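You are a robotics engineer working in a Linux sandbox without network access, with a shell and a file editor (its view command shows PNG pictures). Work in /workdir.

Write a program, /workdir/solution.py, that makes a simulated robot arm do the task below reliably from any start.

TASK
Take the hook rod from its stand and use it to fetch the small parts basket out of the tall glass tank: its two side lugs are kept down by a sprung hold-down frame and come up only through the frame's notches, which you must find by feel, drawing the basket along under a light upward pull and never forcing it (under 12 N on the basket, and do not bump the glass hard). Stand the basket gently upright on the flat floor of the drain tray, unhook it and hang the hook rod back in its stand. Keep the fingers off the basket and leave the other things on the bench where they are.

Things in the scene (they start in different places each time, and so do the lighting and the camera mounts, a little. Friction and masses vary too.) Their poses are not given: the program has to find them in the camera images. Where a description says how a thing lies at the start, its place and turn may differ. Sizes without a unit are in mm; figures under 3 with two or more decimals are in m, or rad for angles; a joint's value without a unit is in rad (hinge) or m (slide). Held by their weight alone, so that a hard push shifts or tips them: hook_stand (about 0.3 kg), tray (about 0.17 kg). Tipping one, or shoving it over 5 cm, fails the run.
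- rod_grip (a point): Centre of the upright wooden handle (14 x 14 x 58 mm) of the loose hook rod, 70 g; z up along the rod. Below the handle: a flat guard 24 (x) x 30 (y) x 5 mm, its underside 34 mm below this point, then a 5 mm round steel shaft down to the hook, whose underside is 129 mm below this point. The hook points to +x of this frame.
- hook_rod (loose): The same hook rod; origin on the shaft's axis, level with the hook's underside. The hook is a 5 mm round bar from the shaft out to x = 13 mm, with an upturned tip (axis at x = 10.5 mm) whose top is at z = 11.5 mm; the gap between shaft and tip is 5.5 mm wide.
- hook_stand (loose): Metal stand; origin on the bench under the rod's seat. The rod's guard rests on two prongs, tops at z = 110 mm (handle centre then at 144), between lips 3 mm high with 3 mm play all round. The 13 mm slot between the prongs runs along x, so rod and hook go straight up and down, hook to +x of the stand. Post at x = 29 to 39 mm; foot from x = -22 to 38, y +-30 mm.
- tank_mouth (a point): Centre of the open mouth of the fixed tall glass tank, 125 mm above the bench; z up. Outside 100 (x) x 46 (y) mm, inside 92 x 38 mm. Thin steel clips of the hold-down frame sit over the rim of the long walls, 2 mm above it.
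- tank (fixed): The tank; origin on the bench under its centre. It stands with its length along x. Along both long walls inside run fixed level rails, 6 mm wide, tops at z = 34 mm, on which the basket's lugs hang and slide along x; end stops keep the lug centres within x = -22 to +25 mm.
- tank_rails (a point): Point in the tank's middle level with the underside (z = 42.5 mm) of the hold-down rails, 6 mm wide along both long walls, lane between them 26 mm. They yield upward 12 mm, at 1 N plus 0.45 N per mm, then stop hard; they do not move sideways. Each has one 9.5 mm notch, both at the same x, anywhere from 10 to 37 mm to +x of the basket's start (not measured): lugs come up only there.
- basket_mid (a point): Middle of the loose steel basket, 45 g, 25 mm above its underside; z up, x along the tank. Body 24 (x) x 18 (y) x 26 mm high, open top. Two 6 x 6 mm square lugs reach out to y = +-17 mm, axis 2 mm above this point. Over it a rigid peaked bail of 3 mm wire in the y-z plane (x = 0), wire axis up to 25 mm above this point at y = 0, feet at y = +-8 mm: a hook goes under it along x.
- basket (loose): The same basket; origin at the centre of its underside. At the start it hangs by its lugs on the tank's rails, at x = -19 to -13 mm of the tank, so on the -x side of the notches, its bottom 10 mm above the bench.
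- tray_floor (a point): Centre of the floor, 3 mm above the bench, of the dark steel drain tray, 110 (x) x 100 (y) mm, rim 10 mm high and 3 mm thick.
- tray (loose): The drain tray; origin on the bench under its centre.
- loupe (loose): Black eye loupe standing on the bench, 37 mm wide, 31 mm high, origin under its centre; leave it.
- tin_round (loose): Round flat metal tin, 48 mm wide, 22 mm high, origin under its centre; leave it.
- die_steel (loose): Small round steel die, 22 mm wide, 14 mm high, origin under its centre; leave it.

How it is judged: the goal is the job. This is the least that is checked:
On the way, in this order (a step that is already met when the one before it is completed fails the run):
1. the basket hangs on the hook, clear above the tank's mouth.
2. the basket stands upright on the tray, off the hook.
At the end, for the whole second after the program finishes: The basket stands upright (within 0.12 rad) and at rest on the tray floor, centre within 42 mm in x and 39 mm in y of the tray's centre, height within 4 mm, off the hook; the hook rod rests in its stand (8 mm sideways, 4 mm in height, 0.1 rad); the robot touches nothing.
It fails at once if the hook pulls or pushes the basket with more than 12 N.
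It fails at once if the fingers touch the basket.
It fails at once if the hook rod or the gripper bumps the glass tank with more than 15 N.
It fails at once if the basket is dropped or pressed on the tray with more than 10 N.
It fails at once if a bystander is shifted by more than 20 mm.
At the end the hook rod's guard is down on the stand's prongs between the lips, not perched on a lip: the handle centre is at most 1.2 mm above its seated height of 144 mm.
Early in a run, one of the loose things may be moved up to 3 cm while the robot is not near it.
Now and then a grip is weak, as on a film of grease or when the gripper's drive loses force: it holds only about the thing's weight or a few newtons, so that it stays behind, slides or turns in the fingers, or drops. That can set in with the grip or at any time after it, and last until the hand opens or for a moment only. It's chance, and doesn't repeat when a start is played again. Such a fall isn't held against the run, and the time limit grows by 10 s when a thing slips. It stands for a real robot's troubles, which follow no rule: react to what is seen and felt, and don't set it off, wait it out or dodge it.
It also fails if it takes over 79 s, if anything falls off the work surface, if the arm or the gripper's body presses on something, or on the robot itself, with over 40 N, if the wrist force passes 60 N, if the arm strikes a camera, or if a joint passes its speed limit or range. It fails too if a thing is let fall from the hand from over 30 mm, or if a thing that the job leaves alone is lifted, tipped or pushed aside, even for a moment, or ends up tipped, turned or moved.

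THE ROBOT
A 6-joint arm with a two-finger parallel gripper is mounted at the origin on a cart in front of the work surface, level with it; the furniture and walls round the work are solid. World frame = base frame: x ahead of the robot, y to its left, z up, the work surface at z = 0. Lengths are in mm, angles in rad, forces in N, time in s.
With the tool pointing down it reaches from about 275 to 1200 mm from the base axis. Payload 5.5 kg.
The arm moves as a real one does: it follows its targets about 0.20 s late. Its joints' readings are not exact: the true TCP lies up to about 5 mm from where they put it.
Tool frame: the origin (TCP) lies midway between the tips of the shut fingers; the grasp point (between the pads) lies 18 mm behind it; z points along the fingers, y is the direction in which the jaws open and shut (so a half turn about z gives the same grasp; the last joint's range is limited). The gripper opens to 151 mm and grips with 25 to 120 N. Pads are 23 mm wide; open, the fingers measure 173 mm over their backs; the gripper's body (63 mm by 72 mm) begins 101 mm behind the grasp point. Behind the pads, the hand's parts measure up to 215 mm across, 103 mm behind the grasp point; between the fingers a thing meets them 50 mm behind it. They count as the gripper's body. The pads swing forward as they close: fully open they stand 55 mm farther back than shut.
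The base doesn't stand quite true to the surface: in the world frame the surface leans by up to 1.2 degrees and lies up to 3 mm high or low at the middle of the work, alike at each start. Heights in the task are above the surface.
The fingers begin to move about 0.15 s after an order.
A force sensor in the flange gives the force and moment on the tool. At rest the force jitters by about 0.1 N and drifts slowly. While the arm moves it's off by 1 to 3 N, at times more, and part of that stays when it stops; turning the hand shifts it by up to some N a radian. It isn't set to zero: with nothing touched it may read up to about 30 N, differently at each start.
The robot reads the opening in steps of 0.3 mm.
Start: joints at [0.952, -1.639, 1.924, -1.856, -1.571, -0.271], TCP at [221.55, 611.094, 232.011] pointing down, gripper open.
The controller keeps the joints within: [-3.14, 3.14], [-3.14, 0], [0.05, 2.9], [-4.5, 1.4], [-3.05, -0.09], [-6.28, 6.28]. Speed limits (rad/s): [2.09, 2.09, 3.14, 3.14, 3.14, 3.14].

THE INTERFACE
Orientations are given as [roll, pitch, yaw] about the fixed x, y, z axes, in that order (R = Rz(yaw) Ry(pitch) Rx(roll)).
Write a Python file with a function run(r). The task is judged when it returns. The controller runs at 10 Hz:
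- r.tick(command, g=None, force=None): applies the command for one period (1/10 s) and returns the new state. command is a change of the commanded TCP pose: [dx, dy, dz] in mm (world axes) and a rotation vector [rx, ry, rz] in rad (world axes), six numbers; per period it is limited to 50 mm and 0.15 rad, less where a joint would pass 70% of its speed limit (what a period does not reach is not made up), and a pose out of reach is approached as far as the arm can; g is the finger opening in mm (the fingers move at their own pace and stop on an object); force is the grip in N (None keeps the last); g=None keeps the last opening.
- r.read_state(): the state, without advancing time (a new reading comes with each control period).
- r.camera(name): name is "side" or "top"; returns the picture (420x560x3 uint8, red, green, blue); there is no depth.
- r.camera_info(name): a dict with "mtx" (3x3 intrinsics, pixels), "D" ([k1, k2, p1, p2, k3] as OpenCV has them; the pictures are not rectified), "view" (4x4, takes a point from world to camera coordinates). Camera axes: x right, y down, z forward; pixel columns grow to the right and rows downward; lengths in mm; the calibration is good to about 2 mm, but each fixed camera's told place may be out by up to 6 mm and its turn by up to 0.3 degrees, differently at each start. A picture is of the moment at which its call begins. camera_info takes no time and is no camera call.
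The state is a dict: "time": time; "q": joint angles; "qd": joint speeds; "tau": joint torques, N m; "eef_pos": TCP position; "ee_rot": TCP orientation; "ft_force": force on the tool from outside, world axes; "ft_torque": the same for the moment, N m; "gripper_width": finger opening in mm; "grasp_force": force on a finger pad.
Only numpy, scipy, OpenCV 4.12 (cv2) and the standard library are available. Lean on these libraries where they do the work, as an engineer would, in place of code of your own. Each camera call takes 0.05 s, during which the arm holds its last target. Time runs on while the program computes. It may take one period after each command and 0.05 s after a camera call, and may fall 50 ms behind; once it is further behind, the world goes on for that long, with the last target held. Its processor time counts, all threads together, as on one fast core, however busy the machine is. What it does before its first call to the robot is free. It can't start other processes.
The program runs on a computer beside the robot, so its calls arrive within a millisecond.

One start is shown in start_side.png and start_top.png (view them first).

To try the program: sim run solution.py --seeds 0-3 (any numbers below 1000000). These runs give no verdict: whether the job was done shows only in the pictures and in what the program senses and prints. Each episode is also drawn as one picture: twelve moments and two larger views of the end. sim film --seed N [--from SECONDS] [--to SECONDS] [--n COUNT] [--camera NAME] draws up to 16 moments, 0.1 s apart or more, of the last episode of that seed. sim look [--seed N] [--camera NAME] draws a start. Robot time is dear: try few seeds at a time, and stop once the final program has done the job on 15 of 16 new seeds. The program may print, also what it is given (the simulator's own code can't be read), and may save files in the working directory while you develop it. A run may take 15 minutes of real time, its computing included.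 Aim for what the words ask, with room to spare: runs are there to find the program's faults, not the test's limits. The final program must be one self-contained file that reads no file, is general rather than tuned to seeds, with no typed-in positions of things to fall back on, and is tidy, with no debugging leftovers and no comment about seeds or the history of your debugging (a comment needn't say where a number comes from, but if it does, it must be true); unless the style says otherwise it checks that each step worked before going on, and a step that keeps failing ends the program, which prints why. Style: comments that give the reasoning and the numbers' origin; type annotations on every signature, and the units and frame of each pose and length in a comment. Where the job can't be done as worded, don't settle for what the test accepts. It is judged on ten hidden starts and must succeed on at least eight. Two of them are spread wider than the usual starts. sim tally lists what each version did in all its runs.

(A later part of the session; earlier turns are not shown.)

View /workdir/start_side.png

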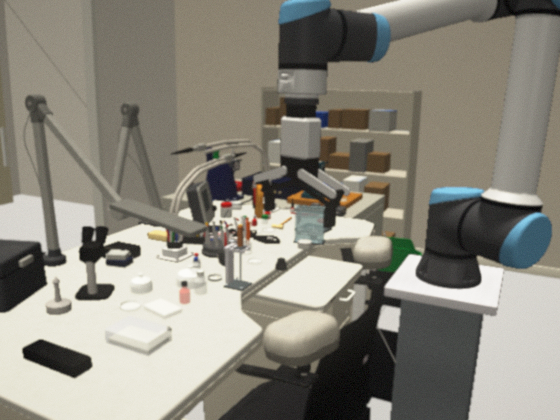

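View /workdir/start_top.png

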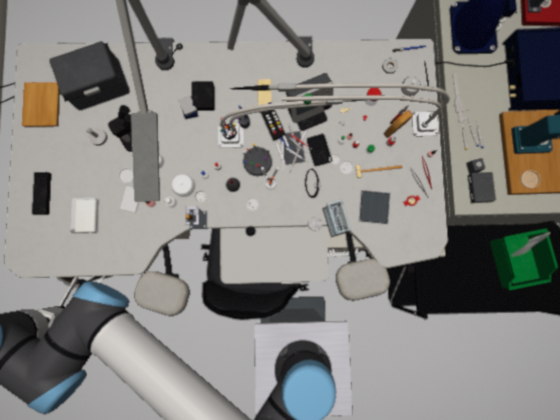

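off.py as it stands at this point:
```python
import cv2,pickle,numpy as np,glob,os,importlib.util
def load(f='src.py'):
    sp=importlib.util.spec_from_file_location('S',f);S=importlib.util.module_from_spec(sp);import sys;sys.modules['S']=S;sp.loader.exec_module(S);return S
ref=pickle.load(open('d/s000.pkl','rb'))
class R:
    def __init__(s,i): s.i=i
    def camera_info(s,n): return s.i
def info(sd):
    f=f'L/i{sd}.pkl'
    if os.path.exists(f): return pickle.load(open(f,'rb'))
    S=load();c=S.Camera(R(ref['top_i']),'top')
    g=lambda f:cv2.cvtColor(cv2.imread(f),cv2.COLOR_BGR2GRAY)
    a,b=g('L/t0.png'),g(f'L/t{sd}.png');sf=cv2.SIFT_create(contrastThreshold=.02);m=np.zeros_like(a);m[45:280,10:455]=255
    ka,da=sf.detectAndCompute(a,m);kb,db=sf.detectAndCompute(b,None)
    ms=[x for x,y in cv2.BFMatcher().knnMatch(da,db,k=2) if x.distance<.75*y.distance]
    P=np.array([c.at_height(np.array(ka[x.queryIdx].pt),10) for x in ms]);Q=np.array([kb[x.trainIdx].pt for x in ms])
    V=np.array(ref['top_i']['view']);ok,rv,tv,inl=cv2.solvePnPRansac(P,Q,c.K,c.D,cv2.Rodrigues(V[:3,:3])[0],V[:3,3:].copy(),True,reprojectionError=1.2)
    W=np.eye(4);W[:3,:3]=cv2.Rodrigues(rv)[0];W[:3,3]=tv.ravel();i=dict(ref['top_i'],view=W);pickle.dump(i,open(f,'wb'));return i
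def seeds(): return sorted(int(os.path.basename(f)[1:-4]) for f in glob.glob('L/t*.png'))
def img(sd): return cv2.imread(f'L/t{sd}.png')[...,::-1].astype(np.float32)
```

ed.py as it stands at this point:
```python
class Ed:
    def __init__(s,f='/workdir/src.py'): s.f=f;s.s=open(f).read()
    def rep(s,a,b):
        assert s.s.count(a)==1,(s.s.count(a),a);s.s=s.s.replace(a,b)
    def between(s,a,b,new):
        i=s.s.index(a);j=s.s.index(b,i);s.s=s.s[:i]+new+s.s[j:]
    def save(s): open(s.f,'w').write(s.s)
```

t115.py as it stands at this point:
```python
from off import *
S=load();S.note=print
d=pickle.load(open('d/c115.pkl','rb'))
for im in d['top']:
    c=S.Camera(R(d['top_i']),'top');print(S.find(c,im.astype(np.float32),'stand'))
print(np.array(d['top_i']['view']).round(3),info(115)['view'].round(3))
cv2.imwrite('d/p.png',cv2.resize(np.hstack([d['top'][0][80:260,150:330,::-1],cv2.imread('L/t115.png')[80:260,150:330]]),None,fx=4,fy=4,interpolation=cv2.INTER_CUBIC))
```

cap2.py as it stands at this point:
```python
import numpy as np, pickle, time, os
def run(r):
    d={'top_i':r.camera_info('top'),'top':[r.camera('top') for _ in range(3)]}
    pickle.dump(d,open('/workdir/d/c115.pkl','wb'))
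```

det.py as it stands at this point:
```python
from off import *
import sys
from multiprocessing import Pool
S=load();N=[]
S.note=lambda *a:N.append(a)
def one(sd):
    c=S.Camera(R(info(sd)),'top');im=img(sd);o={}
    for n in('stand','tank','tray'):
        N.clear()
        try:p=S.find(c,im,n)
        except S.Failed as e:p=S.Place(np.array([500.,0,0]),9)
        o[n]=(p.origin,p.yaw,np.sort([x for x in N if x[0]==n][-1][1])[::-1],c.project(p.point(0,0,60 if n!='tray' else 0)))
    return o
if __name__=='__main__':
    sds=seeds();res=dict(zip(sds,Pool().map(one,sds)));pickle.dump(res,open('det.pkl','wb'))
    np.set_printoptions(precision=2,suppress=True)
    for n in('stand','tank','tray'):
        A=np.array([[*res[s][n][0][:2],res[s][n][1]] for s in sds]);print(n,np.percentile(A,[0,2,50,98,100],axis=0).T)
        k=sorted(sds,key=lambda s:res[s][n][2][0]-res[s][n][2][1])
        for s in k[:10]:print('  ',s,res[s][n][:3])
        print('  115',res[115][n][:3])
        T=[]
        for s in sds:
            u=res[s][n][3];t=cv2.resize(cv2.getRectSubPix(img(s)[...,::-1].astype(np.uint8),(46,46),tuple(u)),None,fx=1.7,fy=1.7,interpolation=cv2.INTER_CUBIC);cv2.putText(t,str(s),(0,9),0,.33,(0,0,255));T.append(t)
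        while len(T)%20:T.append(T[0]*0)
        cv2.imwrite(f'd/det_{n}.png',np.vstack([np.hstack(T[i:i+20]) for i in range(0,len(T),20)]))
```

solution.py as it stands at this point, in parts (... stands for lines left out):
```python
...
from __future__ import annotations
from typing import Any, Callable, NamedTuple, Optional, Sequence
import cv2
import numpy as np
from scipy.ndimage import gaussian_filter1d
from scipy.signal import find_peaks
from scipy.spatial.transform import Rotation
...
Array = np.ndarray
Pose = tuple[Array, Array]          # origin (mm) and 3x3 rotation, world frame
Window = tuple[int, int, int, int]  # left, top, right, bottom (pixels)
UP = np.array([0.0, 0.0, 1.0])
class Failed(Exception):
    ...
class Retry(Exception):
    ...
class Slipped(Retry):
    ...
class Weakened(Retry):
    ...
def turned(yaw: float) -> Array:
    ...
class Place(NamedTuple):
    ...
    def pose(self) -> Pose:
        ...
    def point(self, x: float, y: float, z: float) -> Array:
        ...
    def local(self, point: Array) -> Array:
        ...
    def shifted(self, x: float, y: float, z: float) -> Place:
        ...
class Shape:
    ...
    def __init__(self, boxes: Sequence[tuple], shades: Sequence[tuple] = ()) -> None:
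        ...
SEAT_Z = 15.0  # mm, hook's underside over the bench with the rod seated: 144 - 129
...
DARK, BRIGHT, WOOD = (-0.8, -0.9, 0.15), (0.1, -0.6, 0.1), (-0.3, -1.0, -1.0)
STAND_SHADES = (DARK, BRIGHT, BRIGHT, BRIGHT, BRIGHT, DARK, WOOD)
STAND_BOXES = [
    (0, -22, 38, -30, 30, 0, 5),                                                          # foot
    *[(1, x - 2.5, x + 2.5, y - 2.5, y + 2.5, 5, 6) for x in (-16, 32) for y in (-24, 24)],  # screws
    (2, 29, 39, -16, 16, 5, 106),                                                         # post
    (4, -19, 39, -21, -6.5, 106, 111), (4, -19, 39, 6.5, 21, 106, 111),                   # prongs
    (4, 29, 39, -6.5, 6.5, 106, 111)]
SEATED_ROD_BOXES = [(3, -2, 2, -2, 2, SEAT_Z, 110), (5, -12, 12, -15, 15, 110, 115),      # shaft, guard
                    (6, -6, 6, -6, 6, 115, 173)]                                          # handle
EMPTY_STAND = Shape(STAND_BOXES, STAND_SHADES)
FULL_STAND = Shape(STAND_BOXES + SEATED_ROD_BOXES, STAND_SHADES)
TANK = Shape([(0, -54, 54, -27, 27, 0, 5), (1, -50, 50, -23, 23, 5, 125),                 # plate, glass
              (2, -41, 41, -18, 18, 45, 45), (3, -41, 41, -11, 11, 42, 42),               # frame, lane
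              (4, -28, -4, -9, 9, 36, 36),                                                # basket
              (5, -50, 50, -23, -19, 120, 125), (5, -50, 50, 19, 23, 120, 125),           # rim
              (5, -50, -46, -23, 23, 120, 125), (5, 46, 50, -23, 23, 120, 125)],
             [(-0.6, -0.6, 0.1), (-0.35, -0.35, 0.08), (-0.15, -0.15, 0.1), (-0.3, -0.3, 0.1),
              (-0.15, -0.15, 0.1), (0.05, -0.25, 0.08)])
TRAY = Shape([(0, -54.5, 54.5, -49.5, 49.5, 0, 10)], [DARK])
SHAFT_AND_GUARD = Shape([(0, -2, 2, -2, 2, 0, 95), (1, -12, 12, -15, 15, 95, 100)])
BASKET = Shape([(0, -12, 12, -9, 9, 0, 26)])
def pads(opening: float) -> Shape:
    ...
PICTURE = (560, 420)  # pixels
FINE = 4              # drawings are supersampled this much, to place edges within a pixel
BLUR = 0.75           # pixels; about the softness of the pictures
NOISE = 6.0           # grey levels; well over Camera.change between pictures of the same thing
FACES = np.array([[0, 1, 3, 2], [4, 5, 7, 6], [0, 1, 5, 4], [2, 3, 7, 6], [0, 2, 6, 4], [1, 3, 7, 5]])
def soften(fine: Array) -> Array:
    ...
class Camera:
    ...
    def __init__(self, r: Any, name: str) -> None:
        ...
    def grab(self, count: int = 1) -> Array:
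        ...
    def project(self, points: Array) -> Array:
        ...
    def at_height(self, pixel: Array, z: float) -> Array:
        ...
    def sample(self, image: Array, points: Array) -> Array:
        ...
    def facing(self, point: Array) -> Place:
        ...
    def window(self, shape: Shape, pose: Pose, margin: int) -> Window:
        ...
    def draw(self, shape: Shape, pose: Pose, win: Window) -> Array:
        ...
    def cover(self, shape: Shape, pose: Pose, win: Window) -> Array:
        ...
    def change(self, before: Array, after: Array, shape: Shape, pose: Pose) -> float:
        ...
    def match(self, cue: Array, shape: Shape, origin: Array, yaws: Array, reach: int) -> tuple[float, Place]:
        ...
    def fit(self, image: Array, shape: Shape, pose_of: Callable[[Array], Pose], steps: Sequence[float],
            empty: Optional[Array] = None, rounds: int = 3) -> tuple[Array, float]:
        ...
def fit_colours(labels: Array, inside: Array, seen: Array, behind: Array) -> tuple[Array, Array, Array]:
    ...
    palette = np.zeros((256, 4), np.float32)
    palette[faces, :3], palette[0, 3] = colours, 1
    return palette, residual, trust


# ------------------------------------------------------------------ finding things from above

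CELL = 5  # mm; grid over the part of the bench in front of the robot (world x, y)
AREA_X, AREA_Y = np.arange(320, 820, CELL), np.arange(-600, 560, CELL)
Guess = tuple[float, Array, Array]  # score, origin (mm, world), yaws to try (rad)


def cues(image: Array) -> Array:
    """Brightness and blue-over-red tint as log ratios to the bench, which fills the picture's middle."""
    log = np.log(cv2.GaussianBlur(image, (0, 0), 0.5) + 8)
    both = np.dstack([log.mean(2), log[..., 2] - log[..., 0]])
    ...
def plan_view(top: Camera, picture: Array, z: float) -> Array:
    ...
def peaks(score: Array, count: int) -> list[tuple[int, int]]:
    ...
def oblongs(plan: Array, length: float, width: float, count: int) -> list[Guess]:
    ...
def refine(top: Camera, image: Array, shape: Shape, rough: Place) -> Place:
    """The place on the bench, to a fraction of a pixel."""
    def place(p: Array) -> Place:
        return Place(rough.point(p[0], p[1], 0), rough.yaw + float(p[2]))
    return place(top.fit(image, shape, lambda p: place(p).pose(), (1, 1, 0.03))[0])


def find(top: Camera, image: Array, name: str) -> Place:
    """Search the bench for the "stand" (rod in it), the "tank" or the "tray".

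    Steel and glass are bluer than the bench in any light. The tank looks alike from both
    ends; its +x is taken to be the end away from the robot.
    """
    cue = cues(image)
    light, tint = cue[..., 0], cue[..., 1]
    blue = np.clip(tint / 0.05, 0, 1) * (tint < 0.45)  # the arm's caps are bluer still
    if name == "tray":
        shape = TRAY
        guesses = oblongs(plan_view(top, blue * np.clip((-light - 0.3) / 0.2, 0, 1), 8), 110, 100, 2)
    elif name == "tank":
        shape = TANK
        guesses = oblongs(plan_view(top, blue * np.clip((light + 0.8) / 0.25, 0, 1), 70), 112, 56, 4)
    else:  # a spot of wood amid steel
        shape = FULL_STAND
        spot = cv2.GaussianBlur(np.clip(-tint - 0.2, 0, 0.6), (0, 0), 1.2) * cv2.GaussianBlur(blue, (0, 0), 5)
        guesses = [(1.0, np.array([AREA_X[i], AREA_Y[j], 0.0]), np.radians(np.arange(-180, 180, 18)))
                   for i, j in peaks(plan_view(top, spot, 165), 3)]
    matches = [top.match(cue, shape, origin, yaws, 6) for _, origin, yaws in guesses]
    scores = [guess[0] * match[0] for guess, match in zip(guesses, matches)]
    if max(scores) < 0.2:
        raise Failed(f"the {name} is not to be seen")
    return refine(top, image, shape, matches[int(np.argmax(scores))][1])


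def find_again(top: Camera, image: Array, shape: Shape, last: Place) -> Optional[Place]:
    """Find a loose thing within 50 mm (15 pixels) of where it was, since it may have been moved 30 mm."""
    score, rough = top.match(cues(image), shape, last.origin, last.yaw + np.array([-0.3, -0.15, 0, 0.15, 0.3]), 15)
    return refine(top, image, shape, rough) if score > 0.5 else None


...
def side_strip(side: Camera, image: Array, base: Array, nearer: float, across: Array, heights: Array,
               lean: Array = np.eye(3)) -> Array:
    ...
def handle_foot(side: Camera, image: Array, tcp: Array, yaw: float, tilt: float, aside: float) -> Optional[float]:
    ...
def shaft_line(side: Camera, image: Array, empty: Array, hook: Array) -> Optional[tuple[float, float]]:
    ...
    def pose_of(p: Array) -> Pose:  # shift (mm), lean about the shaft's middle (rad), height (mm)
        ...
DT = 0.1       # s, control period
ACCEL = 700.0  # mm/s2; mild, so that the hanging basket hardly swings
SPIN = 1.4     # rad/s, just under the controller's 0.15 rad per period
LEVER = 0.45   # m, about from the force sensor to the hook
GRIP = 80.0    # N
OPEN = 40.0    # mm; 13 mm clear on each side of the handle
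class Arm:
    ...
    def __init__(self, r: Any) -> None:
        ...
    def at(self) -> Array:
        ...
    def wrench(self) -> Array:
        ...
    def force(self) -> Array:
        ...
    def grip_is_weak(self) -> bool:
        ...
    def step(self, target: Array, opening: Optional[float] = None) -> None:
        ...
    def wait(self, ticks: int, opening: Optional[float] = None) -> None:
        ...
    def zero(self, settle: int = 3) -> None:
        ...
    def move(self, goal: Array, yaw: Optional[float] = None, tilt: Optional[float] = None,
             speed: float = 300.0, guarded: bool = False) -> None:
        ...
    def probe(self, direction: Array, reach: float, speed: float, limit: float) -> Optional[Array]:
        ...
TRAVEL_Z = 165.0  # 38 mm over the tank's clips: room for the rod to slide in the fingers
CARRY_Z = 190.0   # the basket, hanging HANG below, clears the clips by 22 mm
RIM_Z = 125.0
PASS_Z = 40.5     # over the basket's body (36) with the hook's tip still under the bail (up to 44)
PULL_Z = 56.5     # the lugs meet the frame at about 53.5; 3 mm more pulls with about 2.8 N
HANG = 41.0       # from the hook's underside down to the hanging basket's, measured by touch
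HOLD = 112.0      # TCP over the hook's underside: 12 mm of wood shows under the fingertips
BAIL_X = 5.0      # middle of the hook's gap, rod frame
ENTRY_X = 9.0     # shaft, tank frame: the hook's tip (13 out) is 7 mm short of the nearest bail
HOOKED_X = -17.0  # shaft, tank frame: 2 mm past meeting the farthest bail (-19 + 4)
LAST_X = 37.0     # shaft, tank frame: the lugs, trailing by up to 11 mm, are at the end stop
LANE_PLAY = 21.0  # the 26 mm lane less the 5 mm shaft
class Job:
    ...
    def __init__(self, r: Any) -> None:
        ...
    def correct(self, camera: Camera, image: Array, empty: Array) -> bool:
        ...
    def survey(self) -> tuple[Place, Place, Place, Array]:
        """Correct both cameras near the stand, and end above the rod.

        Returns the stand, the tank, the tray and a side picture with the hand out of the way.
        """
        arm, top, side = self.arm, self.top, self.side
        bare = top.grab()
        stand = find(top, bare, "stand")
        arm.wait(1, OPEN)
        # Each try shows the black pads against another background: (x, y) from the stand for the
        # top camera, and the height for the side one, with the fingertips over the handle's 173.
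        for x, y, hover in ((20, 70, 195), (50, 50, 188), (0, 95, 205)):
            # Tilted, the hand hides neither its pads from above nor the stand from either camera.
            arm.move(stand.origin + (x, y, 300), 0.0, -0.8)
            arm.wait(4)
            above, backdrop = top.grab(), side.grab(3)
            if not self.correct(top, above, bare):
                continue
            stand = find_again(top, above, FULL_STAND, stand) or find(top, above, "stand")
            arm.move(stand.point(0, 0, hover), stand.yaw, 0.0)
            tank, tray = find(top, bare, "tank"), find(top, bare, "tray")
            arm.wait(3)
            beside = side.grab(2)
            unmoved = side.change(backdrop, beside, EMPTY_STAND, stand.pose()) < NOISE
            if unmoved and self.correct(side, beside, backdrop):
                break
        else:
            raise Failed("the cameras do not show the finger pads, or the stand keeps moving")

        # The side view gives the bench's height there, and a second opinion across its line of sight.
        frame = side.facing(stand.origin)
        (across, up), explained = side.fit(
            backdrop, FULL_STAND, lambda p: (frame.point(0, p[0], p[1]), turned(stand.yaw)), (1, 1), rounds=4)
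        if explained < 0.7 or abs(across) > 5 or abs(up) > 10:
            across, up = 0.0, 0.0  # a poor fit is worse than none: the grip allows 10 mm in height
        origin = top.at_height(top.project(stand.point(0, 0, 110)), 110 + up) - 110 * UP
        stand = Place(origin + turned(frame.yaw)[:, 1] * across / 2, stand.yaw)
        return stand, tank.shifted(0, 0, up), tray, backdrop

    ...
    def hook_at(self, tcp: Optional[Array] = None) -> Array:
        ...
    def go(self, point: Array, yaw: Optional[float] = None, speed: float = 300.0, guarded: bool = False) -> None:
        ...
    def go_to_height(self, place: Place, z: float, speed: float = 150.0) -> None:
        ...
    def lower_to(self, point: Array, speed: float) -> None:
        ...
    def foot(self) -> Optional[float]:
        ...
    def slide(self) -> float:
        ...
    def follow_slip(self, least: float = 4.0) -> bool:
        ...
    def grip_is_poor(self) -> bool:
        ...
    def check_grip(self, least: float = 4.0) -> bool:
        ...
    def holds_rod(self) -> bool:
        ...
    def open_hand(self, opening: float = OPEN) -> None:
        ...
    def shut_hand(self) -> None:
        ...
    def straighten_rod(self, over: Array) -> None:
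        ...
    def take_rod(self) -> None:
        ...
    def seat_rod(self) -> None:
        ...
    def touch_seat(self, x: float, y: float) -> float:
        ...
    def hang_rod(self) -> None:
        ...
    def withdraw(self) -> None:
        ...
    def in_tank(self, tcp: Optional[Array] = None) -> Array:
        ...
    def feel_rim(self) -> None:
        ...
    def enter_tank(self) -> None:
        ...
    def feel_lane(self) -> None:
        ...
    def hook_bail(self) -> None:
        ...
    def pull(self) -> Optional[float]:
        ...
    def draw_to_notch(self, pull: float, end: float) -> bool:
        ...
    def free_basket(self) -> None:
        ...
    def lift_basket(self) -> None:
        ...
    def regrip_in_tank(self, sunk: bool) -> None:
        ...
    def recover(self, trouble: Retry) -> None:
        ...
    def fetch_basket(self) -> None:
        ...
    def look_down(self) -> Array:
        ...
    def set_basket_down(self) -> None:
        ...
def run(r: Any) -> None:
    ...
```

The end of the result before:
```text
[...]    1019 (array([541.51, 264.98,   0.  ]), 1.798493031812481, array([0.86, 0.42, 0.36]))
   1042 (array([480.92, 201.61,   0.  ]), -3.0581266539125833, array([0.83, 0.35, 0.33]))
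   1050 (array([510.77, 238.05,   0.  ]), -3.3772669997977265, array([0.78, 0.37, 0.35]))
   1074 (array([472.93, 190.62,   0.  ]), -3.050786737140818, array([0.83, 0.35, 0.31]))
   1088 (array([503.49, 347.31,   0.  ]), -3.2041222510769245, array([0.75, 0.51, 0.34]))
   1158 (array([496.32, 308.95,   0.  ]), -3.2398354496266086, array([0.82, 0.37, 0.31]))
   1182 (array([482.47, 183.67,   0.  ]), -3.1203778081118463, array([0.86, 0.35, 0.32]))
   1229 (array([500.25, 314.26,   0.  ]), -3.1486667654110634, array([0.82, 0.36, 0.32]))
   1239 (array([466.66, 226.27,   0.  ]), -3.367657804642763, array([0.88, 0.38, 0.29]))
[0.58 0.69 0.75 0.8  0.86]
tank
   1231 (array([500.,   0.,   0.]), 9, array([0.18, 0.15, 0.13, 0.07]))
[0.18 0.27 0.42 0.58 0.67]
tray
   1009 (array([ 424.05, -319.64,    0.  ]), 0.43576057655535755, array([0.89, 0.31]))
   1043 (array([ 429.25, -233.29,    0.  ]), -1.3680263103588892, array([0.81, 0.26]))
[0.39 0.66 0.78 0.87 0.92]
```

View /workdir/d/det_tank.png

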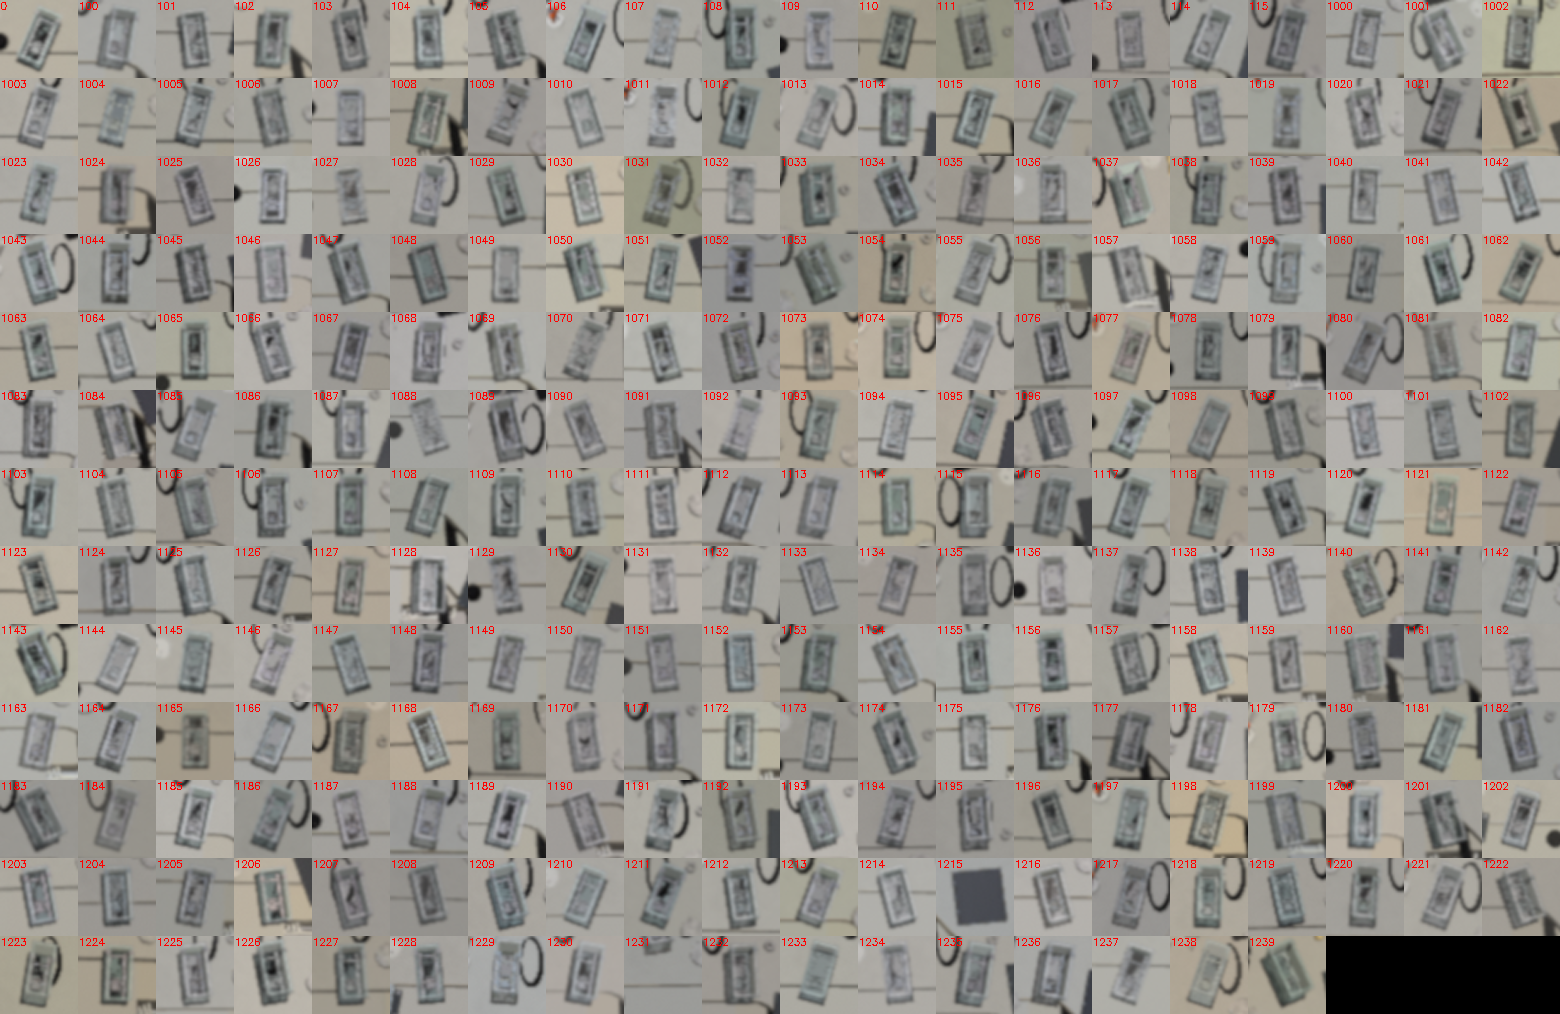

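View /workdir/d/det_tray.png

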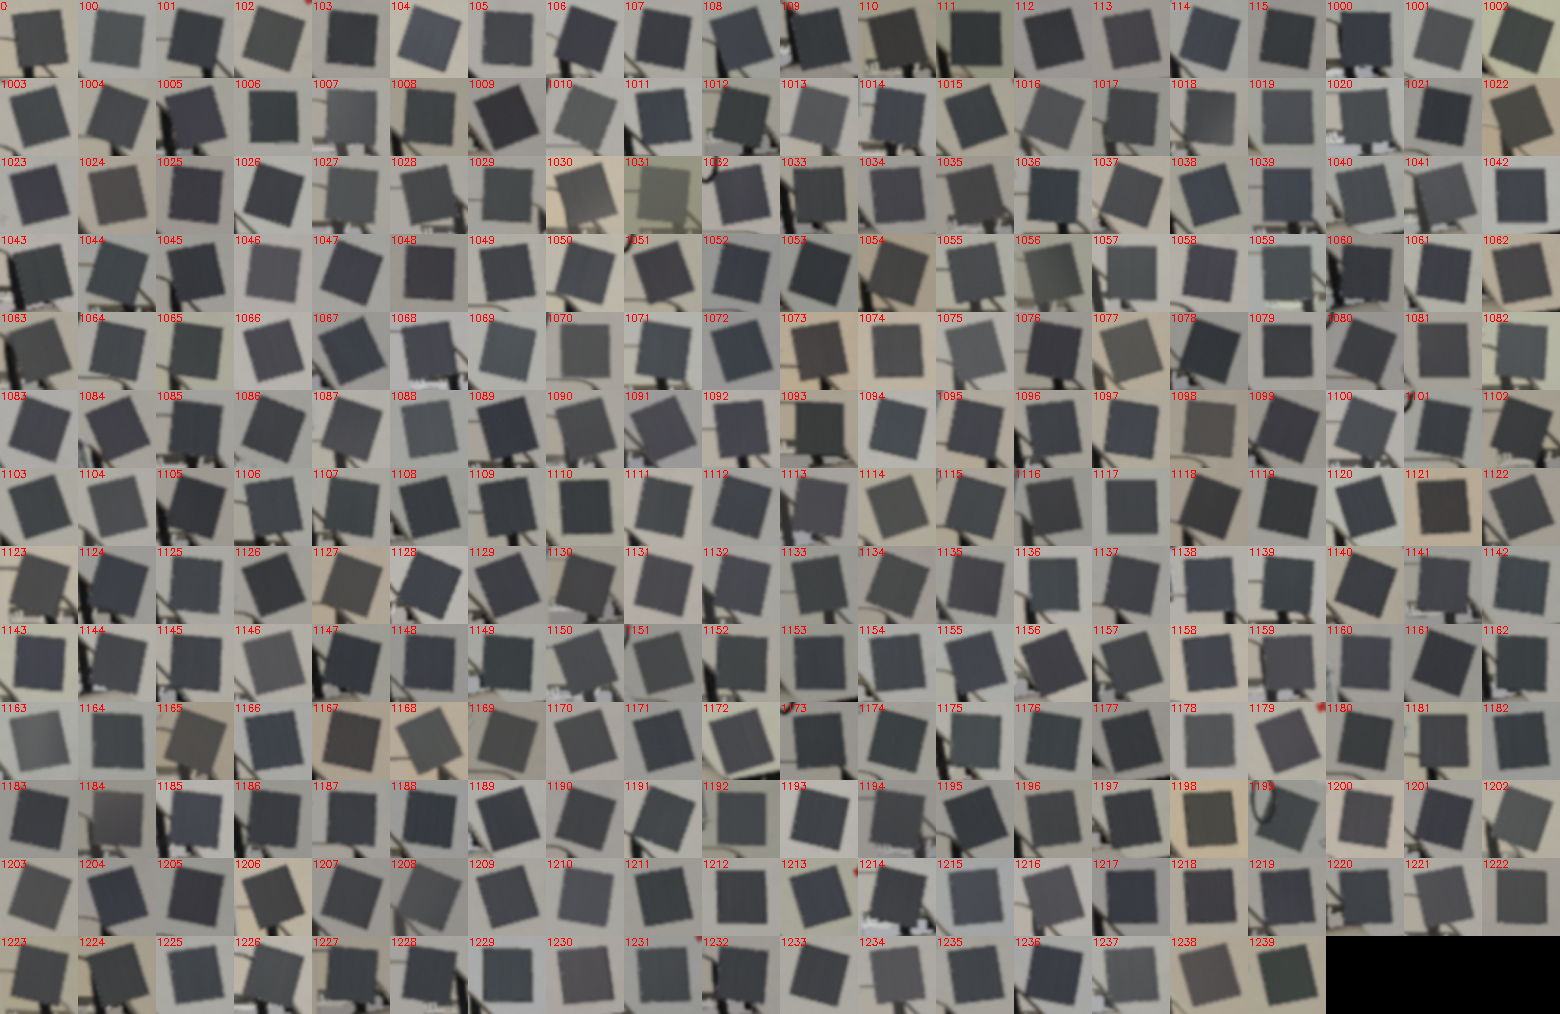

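```bash
cd /workdir && cat > det2.py <<'EOF'
from off import *
from multiprocessing import Pool
S=load();res=pickle.load(open('det.pkl','rb'))
def one(sd):
    c=S.Camera(R(info(sd)),'top');im=img(sd);cue=S.cues(im);light,tint=cue[...,0],cue[...,1]
    blue=np.clip(tint/.05,0,1)*(tint<.45);G=lambda a,s:cv2.GaussianBlur(a,(0,0),s)
    wood=G(np.clip(-tint-.2,0,.6),1.2);true=res[sd]['stand'][0];o={}
    for k,sp in dict(old=wood*G(blue,5),soft=wood*(G(blue,5)+.1),ring=np.minimum(wood,.15)*G(blue,4),dog=(wood-G(wood,4))*G(blue,4)).items():
        P=S.peaks(S.plan_view(c,sp,165),12);d=[np.hypot(S.AREA_X[i]-true[0],S.AREA_Y[j]-true[1]) for i,j in P]
        o[k]=int(np.argmin(d)) if min(d)<20 else 99
    P=S.peaks(S.plan_view(c,wood*G(blue,5),165),8)
    M=[c.match(cue,S.FULL_STAND,np.array([S.AREA_X[i],S.AREA_Y[j],0.]),np.radians(np.arange(-54,55,18)),6) for i,j in P]
    o['st']=max([m[0] for m in M if np.linalg.norm(m[1].origin-true)<20]+[0]);o['sf']=max(m[0] for m in M if np.linalg.norm(m[1].origin-true)>=20)
    gs=S.oblongs(S.plan_view(c,blue*np.clip((light+.8)/.25,0,1),70),112,56,6)
    o['tank']=[(g[0],*c.match(cue,S.TANK,g[1],g[2],6)) for g in gs]
    o['tank']=[(a,b,p.origin,p.yaw) for a,b,p in o['tank']]
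    return o
if __name__=='__main__':
    sds=seeds();r2=dict(zip(sds,Pool().map(one,sds)));pickle.dump(r2,open('det2.pkl','wb'));np.set_printoptions(precision=2,suppress=True)
    for k in('old','soft','ring','dog'):print(k,np.unique([r2[s][k] for s in sds],return_counts=True))
    print('true',np.sort([r2[s]['st'] for s in sds])[:10],'false',np.sort([r2[s]['sf'] for s in sds])[-10:],'margin',np.sort([r2[s]['st']-r2[s]['sf'] for s in sds])[:10])
    for s in(1215,1231,1163,1088,1031,1084,1069,1019,1072):
        print(s,[(round(a,2),round(b,2),p[:2].round()) for a,b,p,y in r2[s]['tank']])
    cv2.imwrite('d/p.png',cv2.resize(np.hstack([cv2.imread(f'L/t{s}.png')[150:280,270:420] for s in(1215,1231,1084)]),None,fx=3.4,fy=3.4,interpolation=cv2.INTER_CUBIC))
EOF
python3 det2.py
```

View /workdir/d/p.png

```text
old (array([0, 2]), array([256,   1]))
soft (array([0, 1, 4]), array([255,   1,   1]))
ring (array([0, 1]), array([185,  72]))
dog (array([0, 2]), array([256,   1]))
true [0.54 0.63 0.68 0.69 0.71 0.72 0.73 0.73 0.73 0.73] false [0.63 0.63 0.64 0.64 0.64 0.64 0.65 0.65 0.66 0.67] margin [-0.06  0.1   0.12  0.13  0.13  0.14  0.15  0.15  0.15  0.15]
1215 [(0.41, 0.36, array([495., 314.])), (0.34, 0.67, array([ 489., -261.])), (0.27, 0.77, array([ 490., -269.])), (0.24, 0.23, array([760.,  17.])), (0.2, 0.51, array([ 514., -279.])), (0.18, 0.76, array([504., -86.]))]
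1231 [(0.58, 0.26, array([373., 425.])), (0.58, 0.12, array([ 313., -103.])), (0.52, 0.25, array([445., 328.])), (0.51, 0.35, array([456., 182.])), (0.49, 0.69, array([606.,  14.])), (0.46, 0.25, array([ 373., -171.]))]
1163 [(0.64, 0.74, array([456., -80.])), (0.62, 0.08, array([ 322., -103.])), (0.6, 0.7, array([ 453., -296.])), (0.57, 0.23, array([375., 418.])), (0.53, 0.18, array([452., 333.])), (0.43, 0.1, array([375., 344.]))]
1088 [(0.71, 0.75, array([459.,  65.])), (0.6, 0.09, array([ 346., -115.])), (0.58, 0.77, array([ 561., -242.])), (0.58, 0.23, array([413., 426.])), (0.55, 0.37, array([469., 316.])), (0.5, 0.62, array([ 562., -232.]))]
1031 [(0.68, 0.72, array([596., -10.])), (0.62, 0.57, array([ 472., -152.])), (0.56, 0.21, array([743.,  31.])), (0.52, 0.07, array([ 811., -457.])), (0.5, 0.45, array([ 477., -126.])), (0.47, 0.23, array([496., 266.]))]
1084 [(0.66, 0.41, array([ 435., -121.])), (0.4, 0.33, array([526., 279.])), (0.31, 0.08, array([ 436., -235.])), (0.27, 0.18, array([ 384., -290.])), (0.26, 0.18, array([ 388., -156.])), (0.24, 0.08, array([ 464., -144.]))]
1069 [(0.47, 0.74, array([ 531., -115.])), (0.37, 0.51, array([ 534., -257.])), (0.33, 0.06, array([ 315., -104.])), (0.32, 0.28, array([375., 420.])), (0.31, 0.22, array([746.,  25.])), (0.3, 0.24, array([484., 220.]))]
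1019 [(0.58, 0.76, array([559.,  34.])), (0.45, 0.33, array([529., 265.])), (0.44, 0.61, array([ 430., -306.])), (0.37, 0.76, array([ 430., -319.])), (0.32, 0.26, array([751.,  24.])), (0.32, 0.5, array([574.,  35.]))]
1072 [(0.43, 0.19, array([531., 250.])), (0.4, 0.65, array([569., -21.])), (0.22, 0.43, array([551., -28.])), (0.22, 0.21, array([757.,  18.])), (0.2, 0.5, array([ 565., -266.])), (0.19, 0.37, array([ 519., -274.]))]
```

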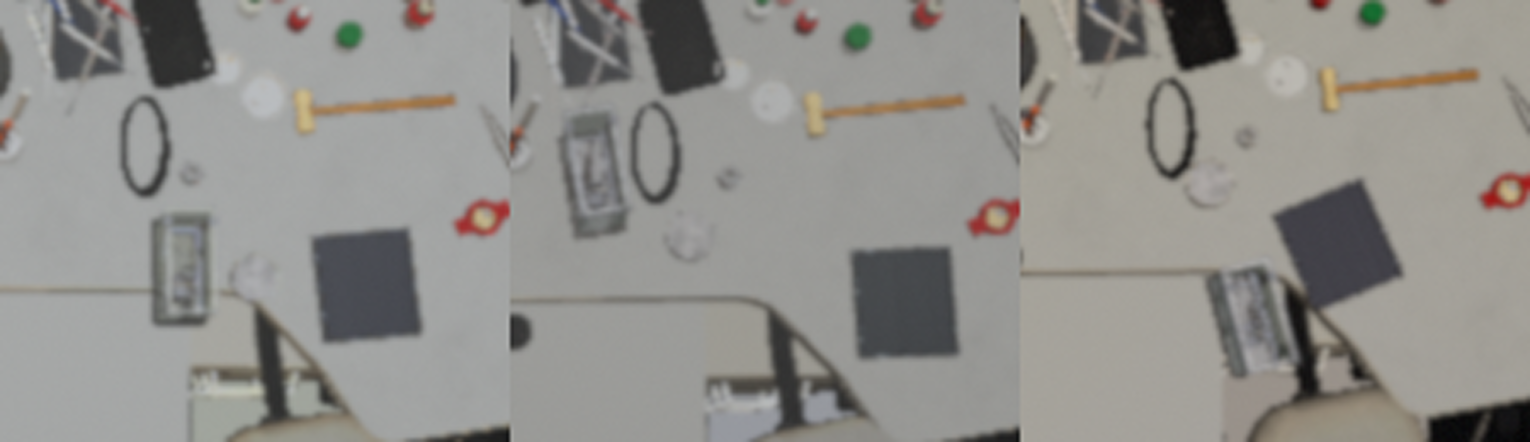

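```bash
cd /workdir && cat > det3.py <<'EOF'
from off import *
from multiprocessing import Pool
S=load();res=pickle.load(open('det.pkl','rb'));S.AREA_X=np.arange(330,730,5)
def one(sd):
    if sd==-1: d=pickle.load(open('d/c115.pkl','rb'));c=S.Camera(R(d['top_i']),'top');im=d['top'][0].astype(np.float32);true=res[115]['stand'][0]
    else: c=S.Camera(R(info(sd)),'top');im=img(sd);true=res[sd]['stand'][0]
    cue=S.cues(im);light,tint=cue[...,0],cue[...,1]
    blue=np.clip(tint/.05,0,1)*(tint<.45);G=lambda a,s:cv2.GaussianBlur(a,(0,0),s)
    wood=G(np.clip(-tint-.2,0,.6),1.2);pv=S.plan_view(c,wood*G(blue,5),165);P=S.peaks(pv,6)
    M=[c.match(cue,S.FULL_STAND,np.array([S.AREA_X[i],S.AREA_Y[j],0.]),np.radians(np.arange(-54,55,18)),6) for i,j in P]
    return [(float(pv[p]),m[0],np.linalg.norm(m[1].origin-true)<25,m[1].origin[:2].round(),m[1].yaw) for p,m in zip(P,M)]
if __name__=='__main__':
    sds=[-1]+seeds();r=dict(zip(sds,Pool().map(one,sds)));np.set_printoptions(precision=2,suppress=True)
    for e in(0,.1,.25,.5):
        T=np.array([max([x[1]*(x[0]/.1)**e for x in r[s] if x[2]]+[0]) for s in sds]);F=np.array([max(x[1]*(x[0]/.1)**e for x in r[s] if not x[2]) for s in sds])
        k=np.argsort(T/F)[:6];print(e,(T/F)[k],[sds[i] for i in k],'minT',np.sort(T)[:4],'maxF',np.sort(F)[-4:])
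    for s in(-1,1009,1208,1031):print(s,[(round(x[0],3),round(x[1],2),bool(x[2]),x[3],round(x[4],2)) for x in r[s]])
    print(np.percentile([x[0] for s in sds for x in r[s] if x[2]],[0,5,50,100]))
EOF
python3 det3.py; cp $(sim look --seed 115 --camera side | sed 's/.*: //') L/s115.png; python3 - <<'EOF'
from off import *
S=load();t=S.Camera(R(ref['top_i']),'top');s=S.Camera(R(ref['side_i']),'side')
a=ref['top'][0][...,::-1];b=ref['side'][0][...,::-1].copy()
for z,col in((150,(0,0,255)),(200,(0,255,0)),(250,(255,0,0)),(300,(0,255,255))):
    pass
cv2.imwrite('d/p.png',np.hstack([cv2.resize(a[80:260,100:280],None,fx=4,fy=4),cv2.resize(b[120:300,80:260],None,fx=4,fy=4)]))
EOF
```

View /workdir/d/p.png

```text
0 [0.91 1.15 1.18 1.18 1.19 1.2 ] [1009, 1037, 1208, 1042, 1074, 108] minT [0.54 0.63 0.68 0.69] maxF [0.65 0.65 0.66 0.67]
0.1 [1.21 1.31 1.41 1.41 1.43 1.43] [1009, 1037, 1008, 1074, 1209, 1123] minT [0.57 0.64 0.71 0.72] maxF [0.62 0.62 0.63 0.67]
0.25 [1.46 1.6  1.64 1.74 1.74 1.76] [1009, 1037, 1121, 1209, 1008, 1196] minT [0.63 0.66 0.68 0.69] maxF [0.58 0.59 0.6  0.67]
0.5 [1.68 1.83 2.   2.04 2.22 2.42] [1009, 115, -1, 1121, 1037, 1209] minT [0.6  0.6  0.69 0.69] maxF [0.53 0.54 0.59 0.66]
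-1 [(0.155, 0.24, False, array([673., 134.]), -0.63), (0.057, 0.79, True, array([490., 390.]), 0.0), (0.031, 0.34, False, array([736.,   4.]), 0.0), (0.027, 0.27, False, array([611.,  92.]), 0.0), (0.019, 0.44, False, array([712., 160.]), 0.0), (0.007, 0.16, False, array([544., 471.]), 0.0)]
1009 [(0.195, 0.54, True, array([511., 347.]), 0.0), (0.109, 0.43, False, array([705., 134.]), 0.0), (0.02, 0.27, False, array([650.,  94.]), -0.63), (0.011, 0.59, False, array([ 565., -361.]), 0.0), (0.009, 0.4, False, array([ 674., -201.]), 0.94), (0.008, 0.41, False, array([ 685., -321.]), 0.0)]
1208 [(0.12, 0.63, True, array([495., 334.]), 0.0), (0.044, 0.32, False, array([692., 135.]), 0.31), (0.019, 0.25, False, array([634.,  95.]), 0.0), (0.011, 0.36, False, array([570., 477.]), -0.94), (0.004, 0.45, False, array([ 651., -196.]), 0.94), (0.003, 0.53, False, array([697., 269.]), 0.0)]
1031 [(0.139, 0.69, True, array([462., 259.]), 0.0), (0.022, 0.36, False, array([736.,   7.]), 0.0), (0.022, 0.54, False, array([ 527., -334.]), 0.0), (0.021, 0.22, False, array([609.,  95.]), -0.94), (0.021, 0.32, False, array([ 726., -294.]), 0.0), (0.02, 0.19, False, array([672., 137.]), -0.63)]
[0.06 0.12 0.23 0.32]
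```

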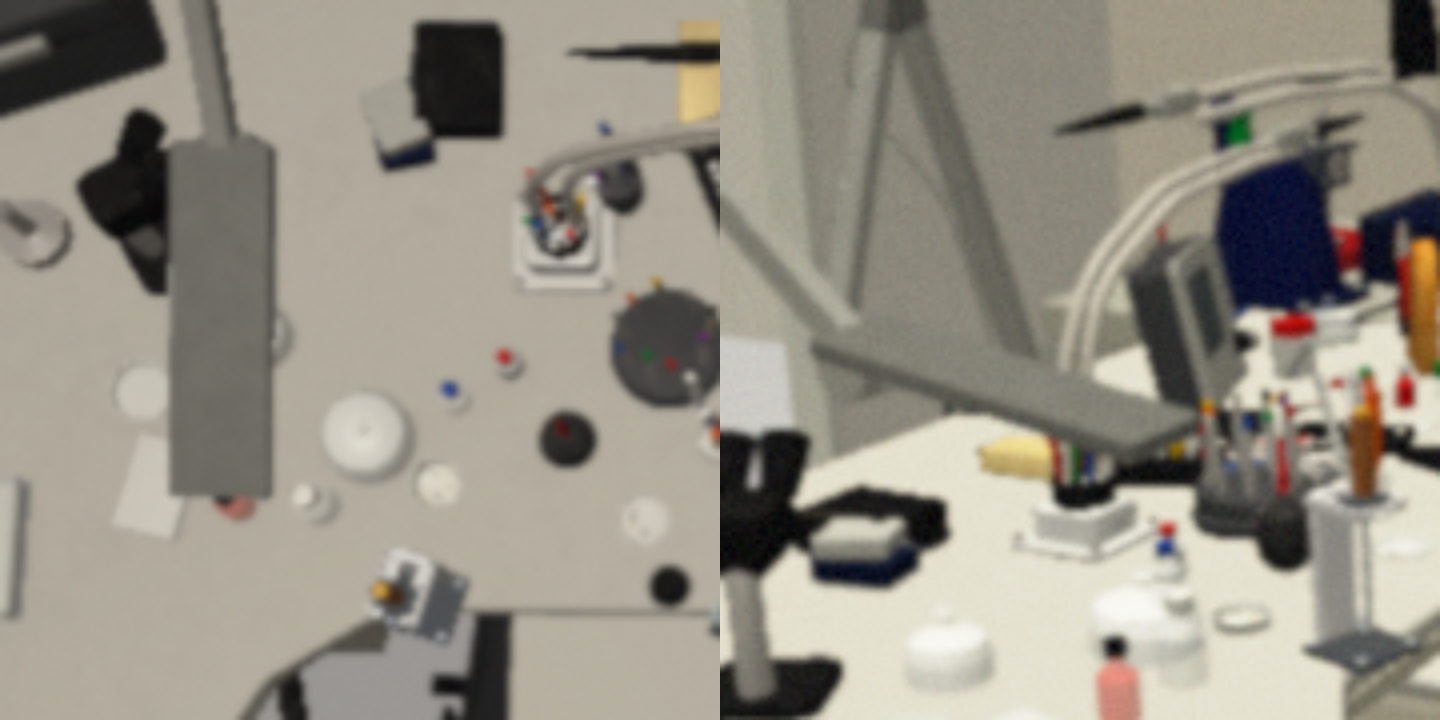

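```bash
cd /workdir && python3 - <<'EOF'
from off import *
S=load();t=S.Camera(R(ref['top_i']),'top');s=S.Camera(R(ref['side_i']),'side')
for a,b in(((167.4,203.2),(199.6,222.2)),((142.4,203.2),(182.1,231)),((142.4,116),(102.6,205))):
    best=min(((np.linalg.norm(s.project(t.at_height(np.array(a),z))-b),z) for z in range(50,500)));print(best,t.at_height(np.array(a),best[1]).round())
EOF
cat > e11.py <<'EOF'
from ed import Ed
e=Ed()
e.rep('''CELL = 5  # mm; grid over the part of the bench in front of the robot (world x, y)
AREA_X, AREA_Y = np.arange(320, 820, CELL), np.arange(-600, 560, CELL)
''','''CELL = 5  # mm; grid over the bench in front of the robot (world x, y), short of the fixtures at the back
AREA_X, AREA_Y = np.arange(320, 730, CELL), np.arange(-600, 560, CELL)
''')
e.between('def find(top','def find_again','''def find(top: Camera, image: Array, name: str, others: Sequence[Place] = ()) -> Place:
    """Search the bench for the "stand" (rod in it), the "tank" or the "tray", away from other things.

    Colour gives a shortlist, since steel and glass are bluer than the bench, and the model's
    look decides. From above the tank is alike from both ends and the stand nearly so from all
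    four sides: of each, +x is taken to be the side away from the robot.
    """
    cue = cues(image)
    light, tint = cue[..., 0], cue[..., 1]
    blue = np.clip(tint / 0.05, 0, 1) * (tint < 0.45)  # the arm's caps are bluer still
    if name == "tray":
        shape = TRAY
        guesses = oblongs(plan_view(top, blue * np.clip((-light - 0.3) / 0.2, 0, 1), 8), 110, 100, 3)
    elif name == "tank":
        shape = TANK
        guesses = oblongs(plan_view(top, blue * np.clip((light + 0.8) / 0.25, 0, 1), 70), 112, 56, 10)
    else:  # a spot of wood amid steel; a clear one has a strength of 0.25
        shape = FULL_STAND
        wood = cv2.GaussianBlur(np.clip(-tint - 0.2, 0, 0.6), (0, 0), 1.2)
        spot = plan_view(top, wood * cv2.GaussianBlur(blue, (0, 0), 5), 165) / 0.25
        guesses = [(float(spot[i, j]), np.array([AREA_X[i], AREA_Y[j], 0.0]), np.radians(np.arange(-54, 55, 18)))
                   for i, j in peaks(spot, 6)]
    best, found = 0.3, None
    for strength, origin, yaws in guesses:
        if all(np.linalg.norm((origin - other.origin)[:2]) > 70 for other in others):  # else they would overlap
            likeness, place = top.match(cue, shape, origin, yaws, 6)
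            score = likeness * max(strength, 0.0) ** (1 / 3)  # colour varies with the light, so it counts less
            note("cand", name, score, place.origin)
            if score > best:
                best, found = score, place
    if found is None:
        raise Failed(f"the {name} is not to be seen")
    return refine(top, image, shape, found)


''')
e.rep('''            tank, tray = find(top, bare, "tank"), find(top, bare, "tray")
''','''            tray = find(top, bare, "tray")
            tank = find(top, bare, "tank", (stand, tray))
''')
e.save()
EOF
python3 e11.py; python3 - <<'EOF'
s=open('det.py').read()
s=s.replace("for n in('stand','tank','tray'):\n        N.clear()","P=[]\n    for n in('stand','tray','tank'):\n        N.clear()")
s=s.replace("S.find(c,im,n)","S.find(c,im,n,P if n=='tank' else ())")
s=s.replace("        o[n]=(p.origin,p.yaw,np.sort([x for x in N if x[0]==n][-1][1])[::-1],","        P.append(p);sc=np.array([max([x[2] for x in N]),max([x[2] for x in N if np.linalg.norm(x[3]-p.origin)>30]+[0])])\n        o[n]=(p.origin,p.yaw,sc,")
s=s.replace("'det.pkl'","'det4.pkl'").replace("k[:10]","k[:5]").replace("print('  115',res[115][n][:3])","print('  low',np.sort([res[s][n][2][0] for s in sds])[:5],'false',np.sort([res[s][n][2][1] for s in sds])[-5:])")
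open('det4.py','w').write(s)
EOF
python3 det4.py; python3 - <<'EOF'
import pickle,numpy as np
a=pickle.load(open('det.pkl','rb'));b=pickle.load(open('det4.pkl','rb'))
for n in('stand','tank','tray'):
    for s in a:
        if np.linalg.norm(a[s][n][0]-b[s][n][0])>1.5 or abs(a[s][n][1]-b[s][n][1])>.05:print(n,s,a[s][n][0].round(),round(a[s][n][1],2),b[s][n][0].round(),round(b[s][n][1],2))
EOF
python3 t115.py | grep Place
```

```text
(np.float64(2.1892110421631474), 176) [556. 435. 176.]
(np.float64(2.701338660324122), 173) [556. 511. 173.]
(np.float64(2.752916036820236), 215) [817. 510. 215.]
stand [[442.57 446.5  487.22 536.92 543.17]
 [127.6  146.31 276.46 389.68 403.61]
 [ -0.32  -0.3   -0.02   0.29   0.29]]
   1009 (array([505.26, 345.82,   0.  ]), -0.15051881941786277, array([0.49, 0.32]))
   115 (array([500.8 , 392.38,   0.  ]), 0.18020727064318975, array([0.48, 0.23]))
   1208 (array([491.46, 329.38,   0.  ]), 0.2645081844380827, array([0.49, 0.18]))
   1037 (array([468.99, 322.7 ,   0.  ]), -0.06489277949148964, array([0.74, 0.42]))
   1031 (array([462.66, 258.01,   0.  ]), 0.08684169364409844, array([0.57, 0.24]))
  low [0.48 0.49 0.49 0.54 0.55] false [0.41 0.42 0.42 0.44 0.49]
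tank [[ 434.38  447.48  523.09  613.25  618.49]
 [-148.04 -132.22  -28.87   82.82   98.36]
 [  -0.41   -0.39   -0.      0.38    0.4 ]]
   1160 (array([ 457.95, -111.77,    0.  ]), 0.174211258246002, array([0.44, 0.36]))
   1008 (array([ 469.08, -120.49,    0.  ]), -0.23998431871837017, array([0.48, 0.39]))
   1091 (array([ 479.41, -131.37,    0.  ]), 0.05822000503007238, array([0.46, 0.35]))
   1188 (array([545.51, -13.15,   0.  ]), -0.2008609978931155, array([0.49, 0.3 ]))
   1231 (array([604.46,  13.49,   0.  ]), 0.1492132159912554, array([0.55, 0.35]))
  low [0.36 0.43 0.44 0.46 0.48] false [0.41 0.42 0.42 0.44 0.44]
tray [[ 399.29  415.12  478.6   561.57  593.35]
 [-390.94 -357.11 -244.84 -125.04 -100.28]
 [  -1.37   -0.38   -0.05    0.37    0.44]]
   1005 (array([ 445.96, -243.05,    0.  ]), 0.232660333943593, array([0.71, 0.67]))
   1063 (array([ 441.03, -236.58,    0.  ]), 0.2888222270943238, array([0.7 , 0.65]))
   1226 (array([ 437.98, -212.17,    0.  ]), -0.2736187723129096, array([0.8 , 0.68]))
   1060 (array([ 420.86, -242.99,    0.  ]), -0.11465070447661735, array([0.76, 0.63]))
   1144 (array([ 413.98, -249.05,    0.  ]), -0.21983807322206725, array([0.78, 0.63]))
  low [0.68 0.7  0.71 0.76 0.76] false [0.68 0.68 0.68 0.68 0.69]
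stand 1008 [521. 323.   0.] 1.78 [520. 326.   0.] 0.27
stand 1009 [503. 345.   0.] -3.08 [505. 346.   0.] -0.15
stand 1019 [542. 265.   0.] 1.8 [540. 267.   0.] 0.17
stand 1042 [481. 202.   0.] -3.06 [478. 202.   0.] 0.12
stand 1050 [511. 238.   0.] -3.38 [507. 240.   0.] -0.27
stand 1074 [473. 191.   0.] -3.05 [471. 191.   0.] 0.17
stand 1088 [503. 347.   0.] -3.2 [499. 349.   0.] -0.12
stand 1158 [496. 309.   0.] -3.24 [495. 310.   0.] -0.27
stand 1182 [482. 184.   0.] -3.12 [477. 185.   0.] -0.01
stand 1229 [500. 314.   0.] -3.15 [498. 315.   0.] -0.05
stand 1239 [467. 226.   0.] -3.37 [462. 227.   0.] -0.28
tank 1215 [ 487. -259.    0.] 0.1 [504. -87.   0.] 0.01
tank 1231 [500.   0.   0.] 9 [604.  13.   0.] 0.15
Place(origin=array([488.62402378, 388.48313818,   0.        ]), yaw=0.19270962461464433)
Place(origin=array([488.6192641 , 388.47171666,   0.        ]), yaw=0.19286740313702613)
Place(origin=array([488.65265908, 388.44353228,   0.        ]), yaw=0.19421335664663467)
```

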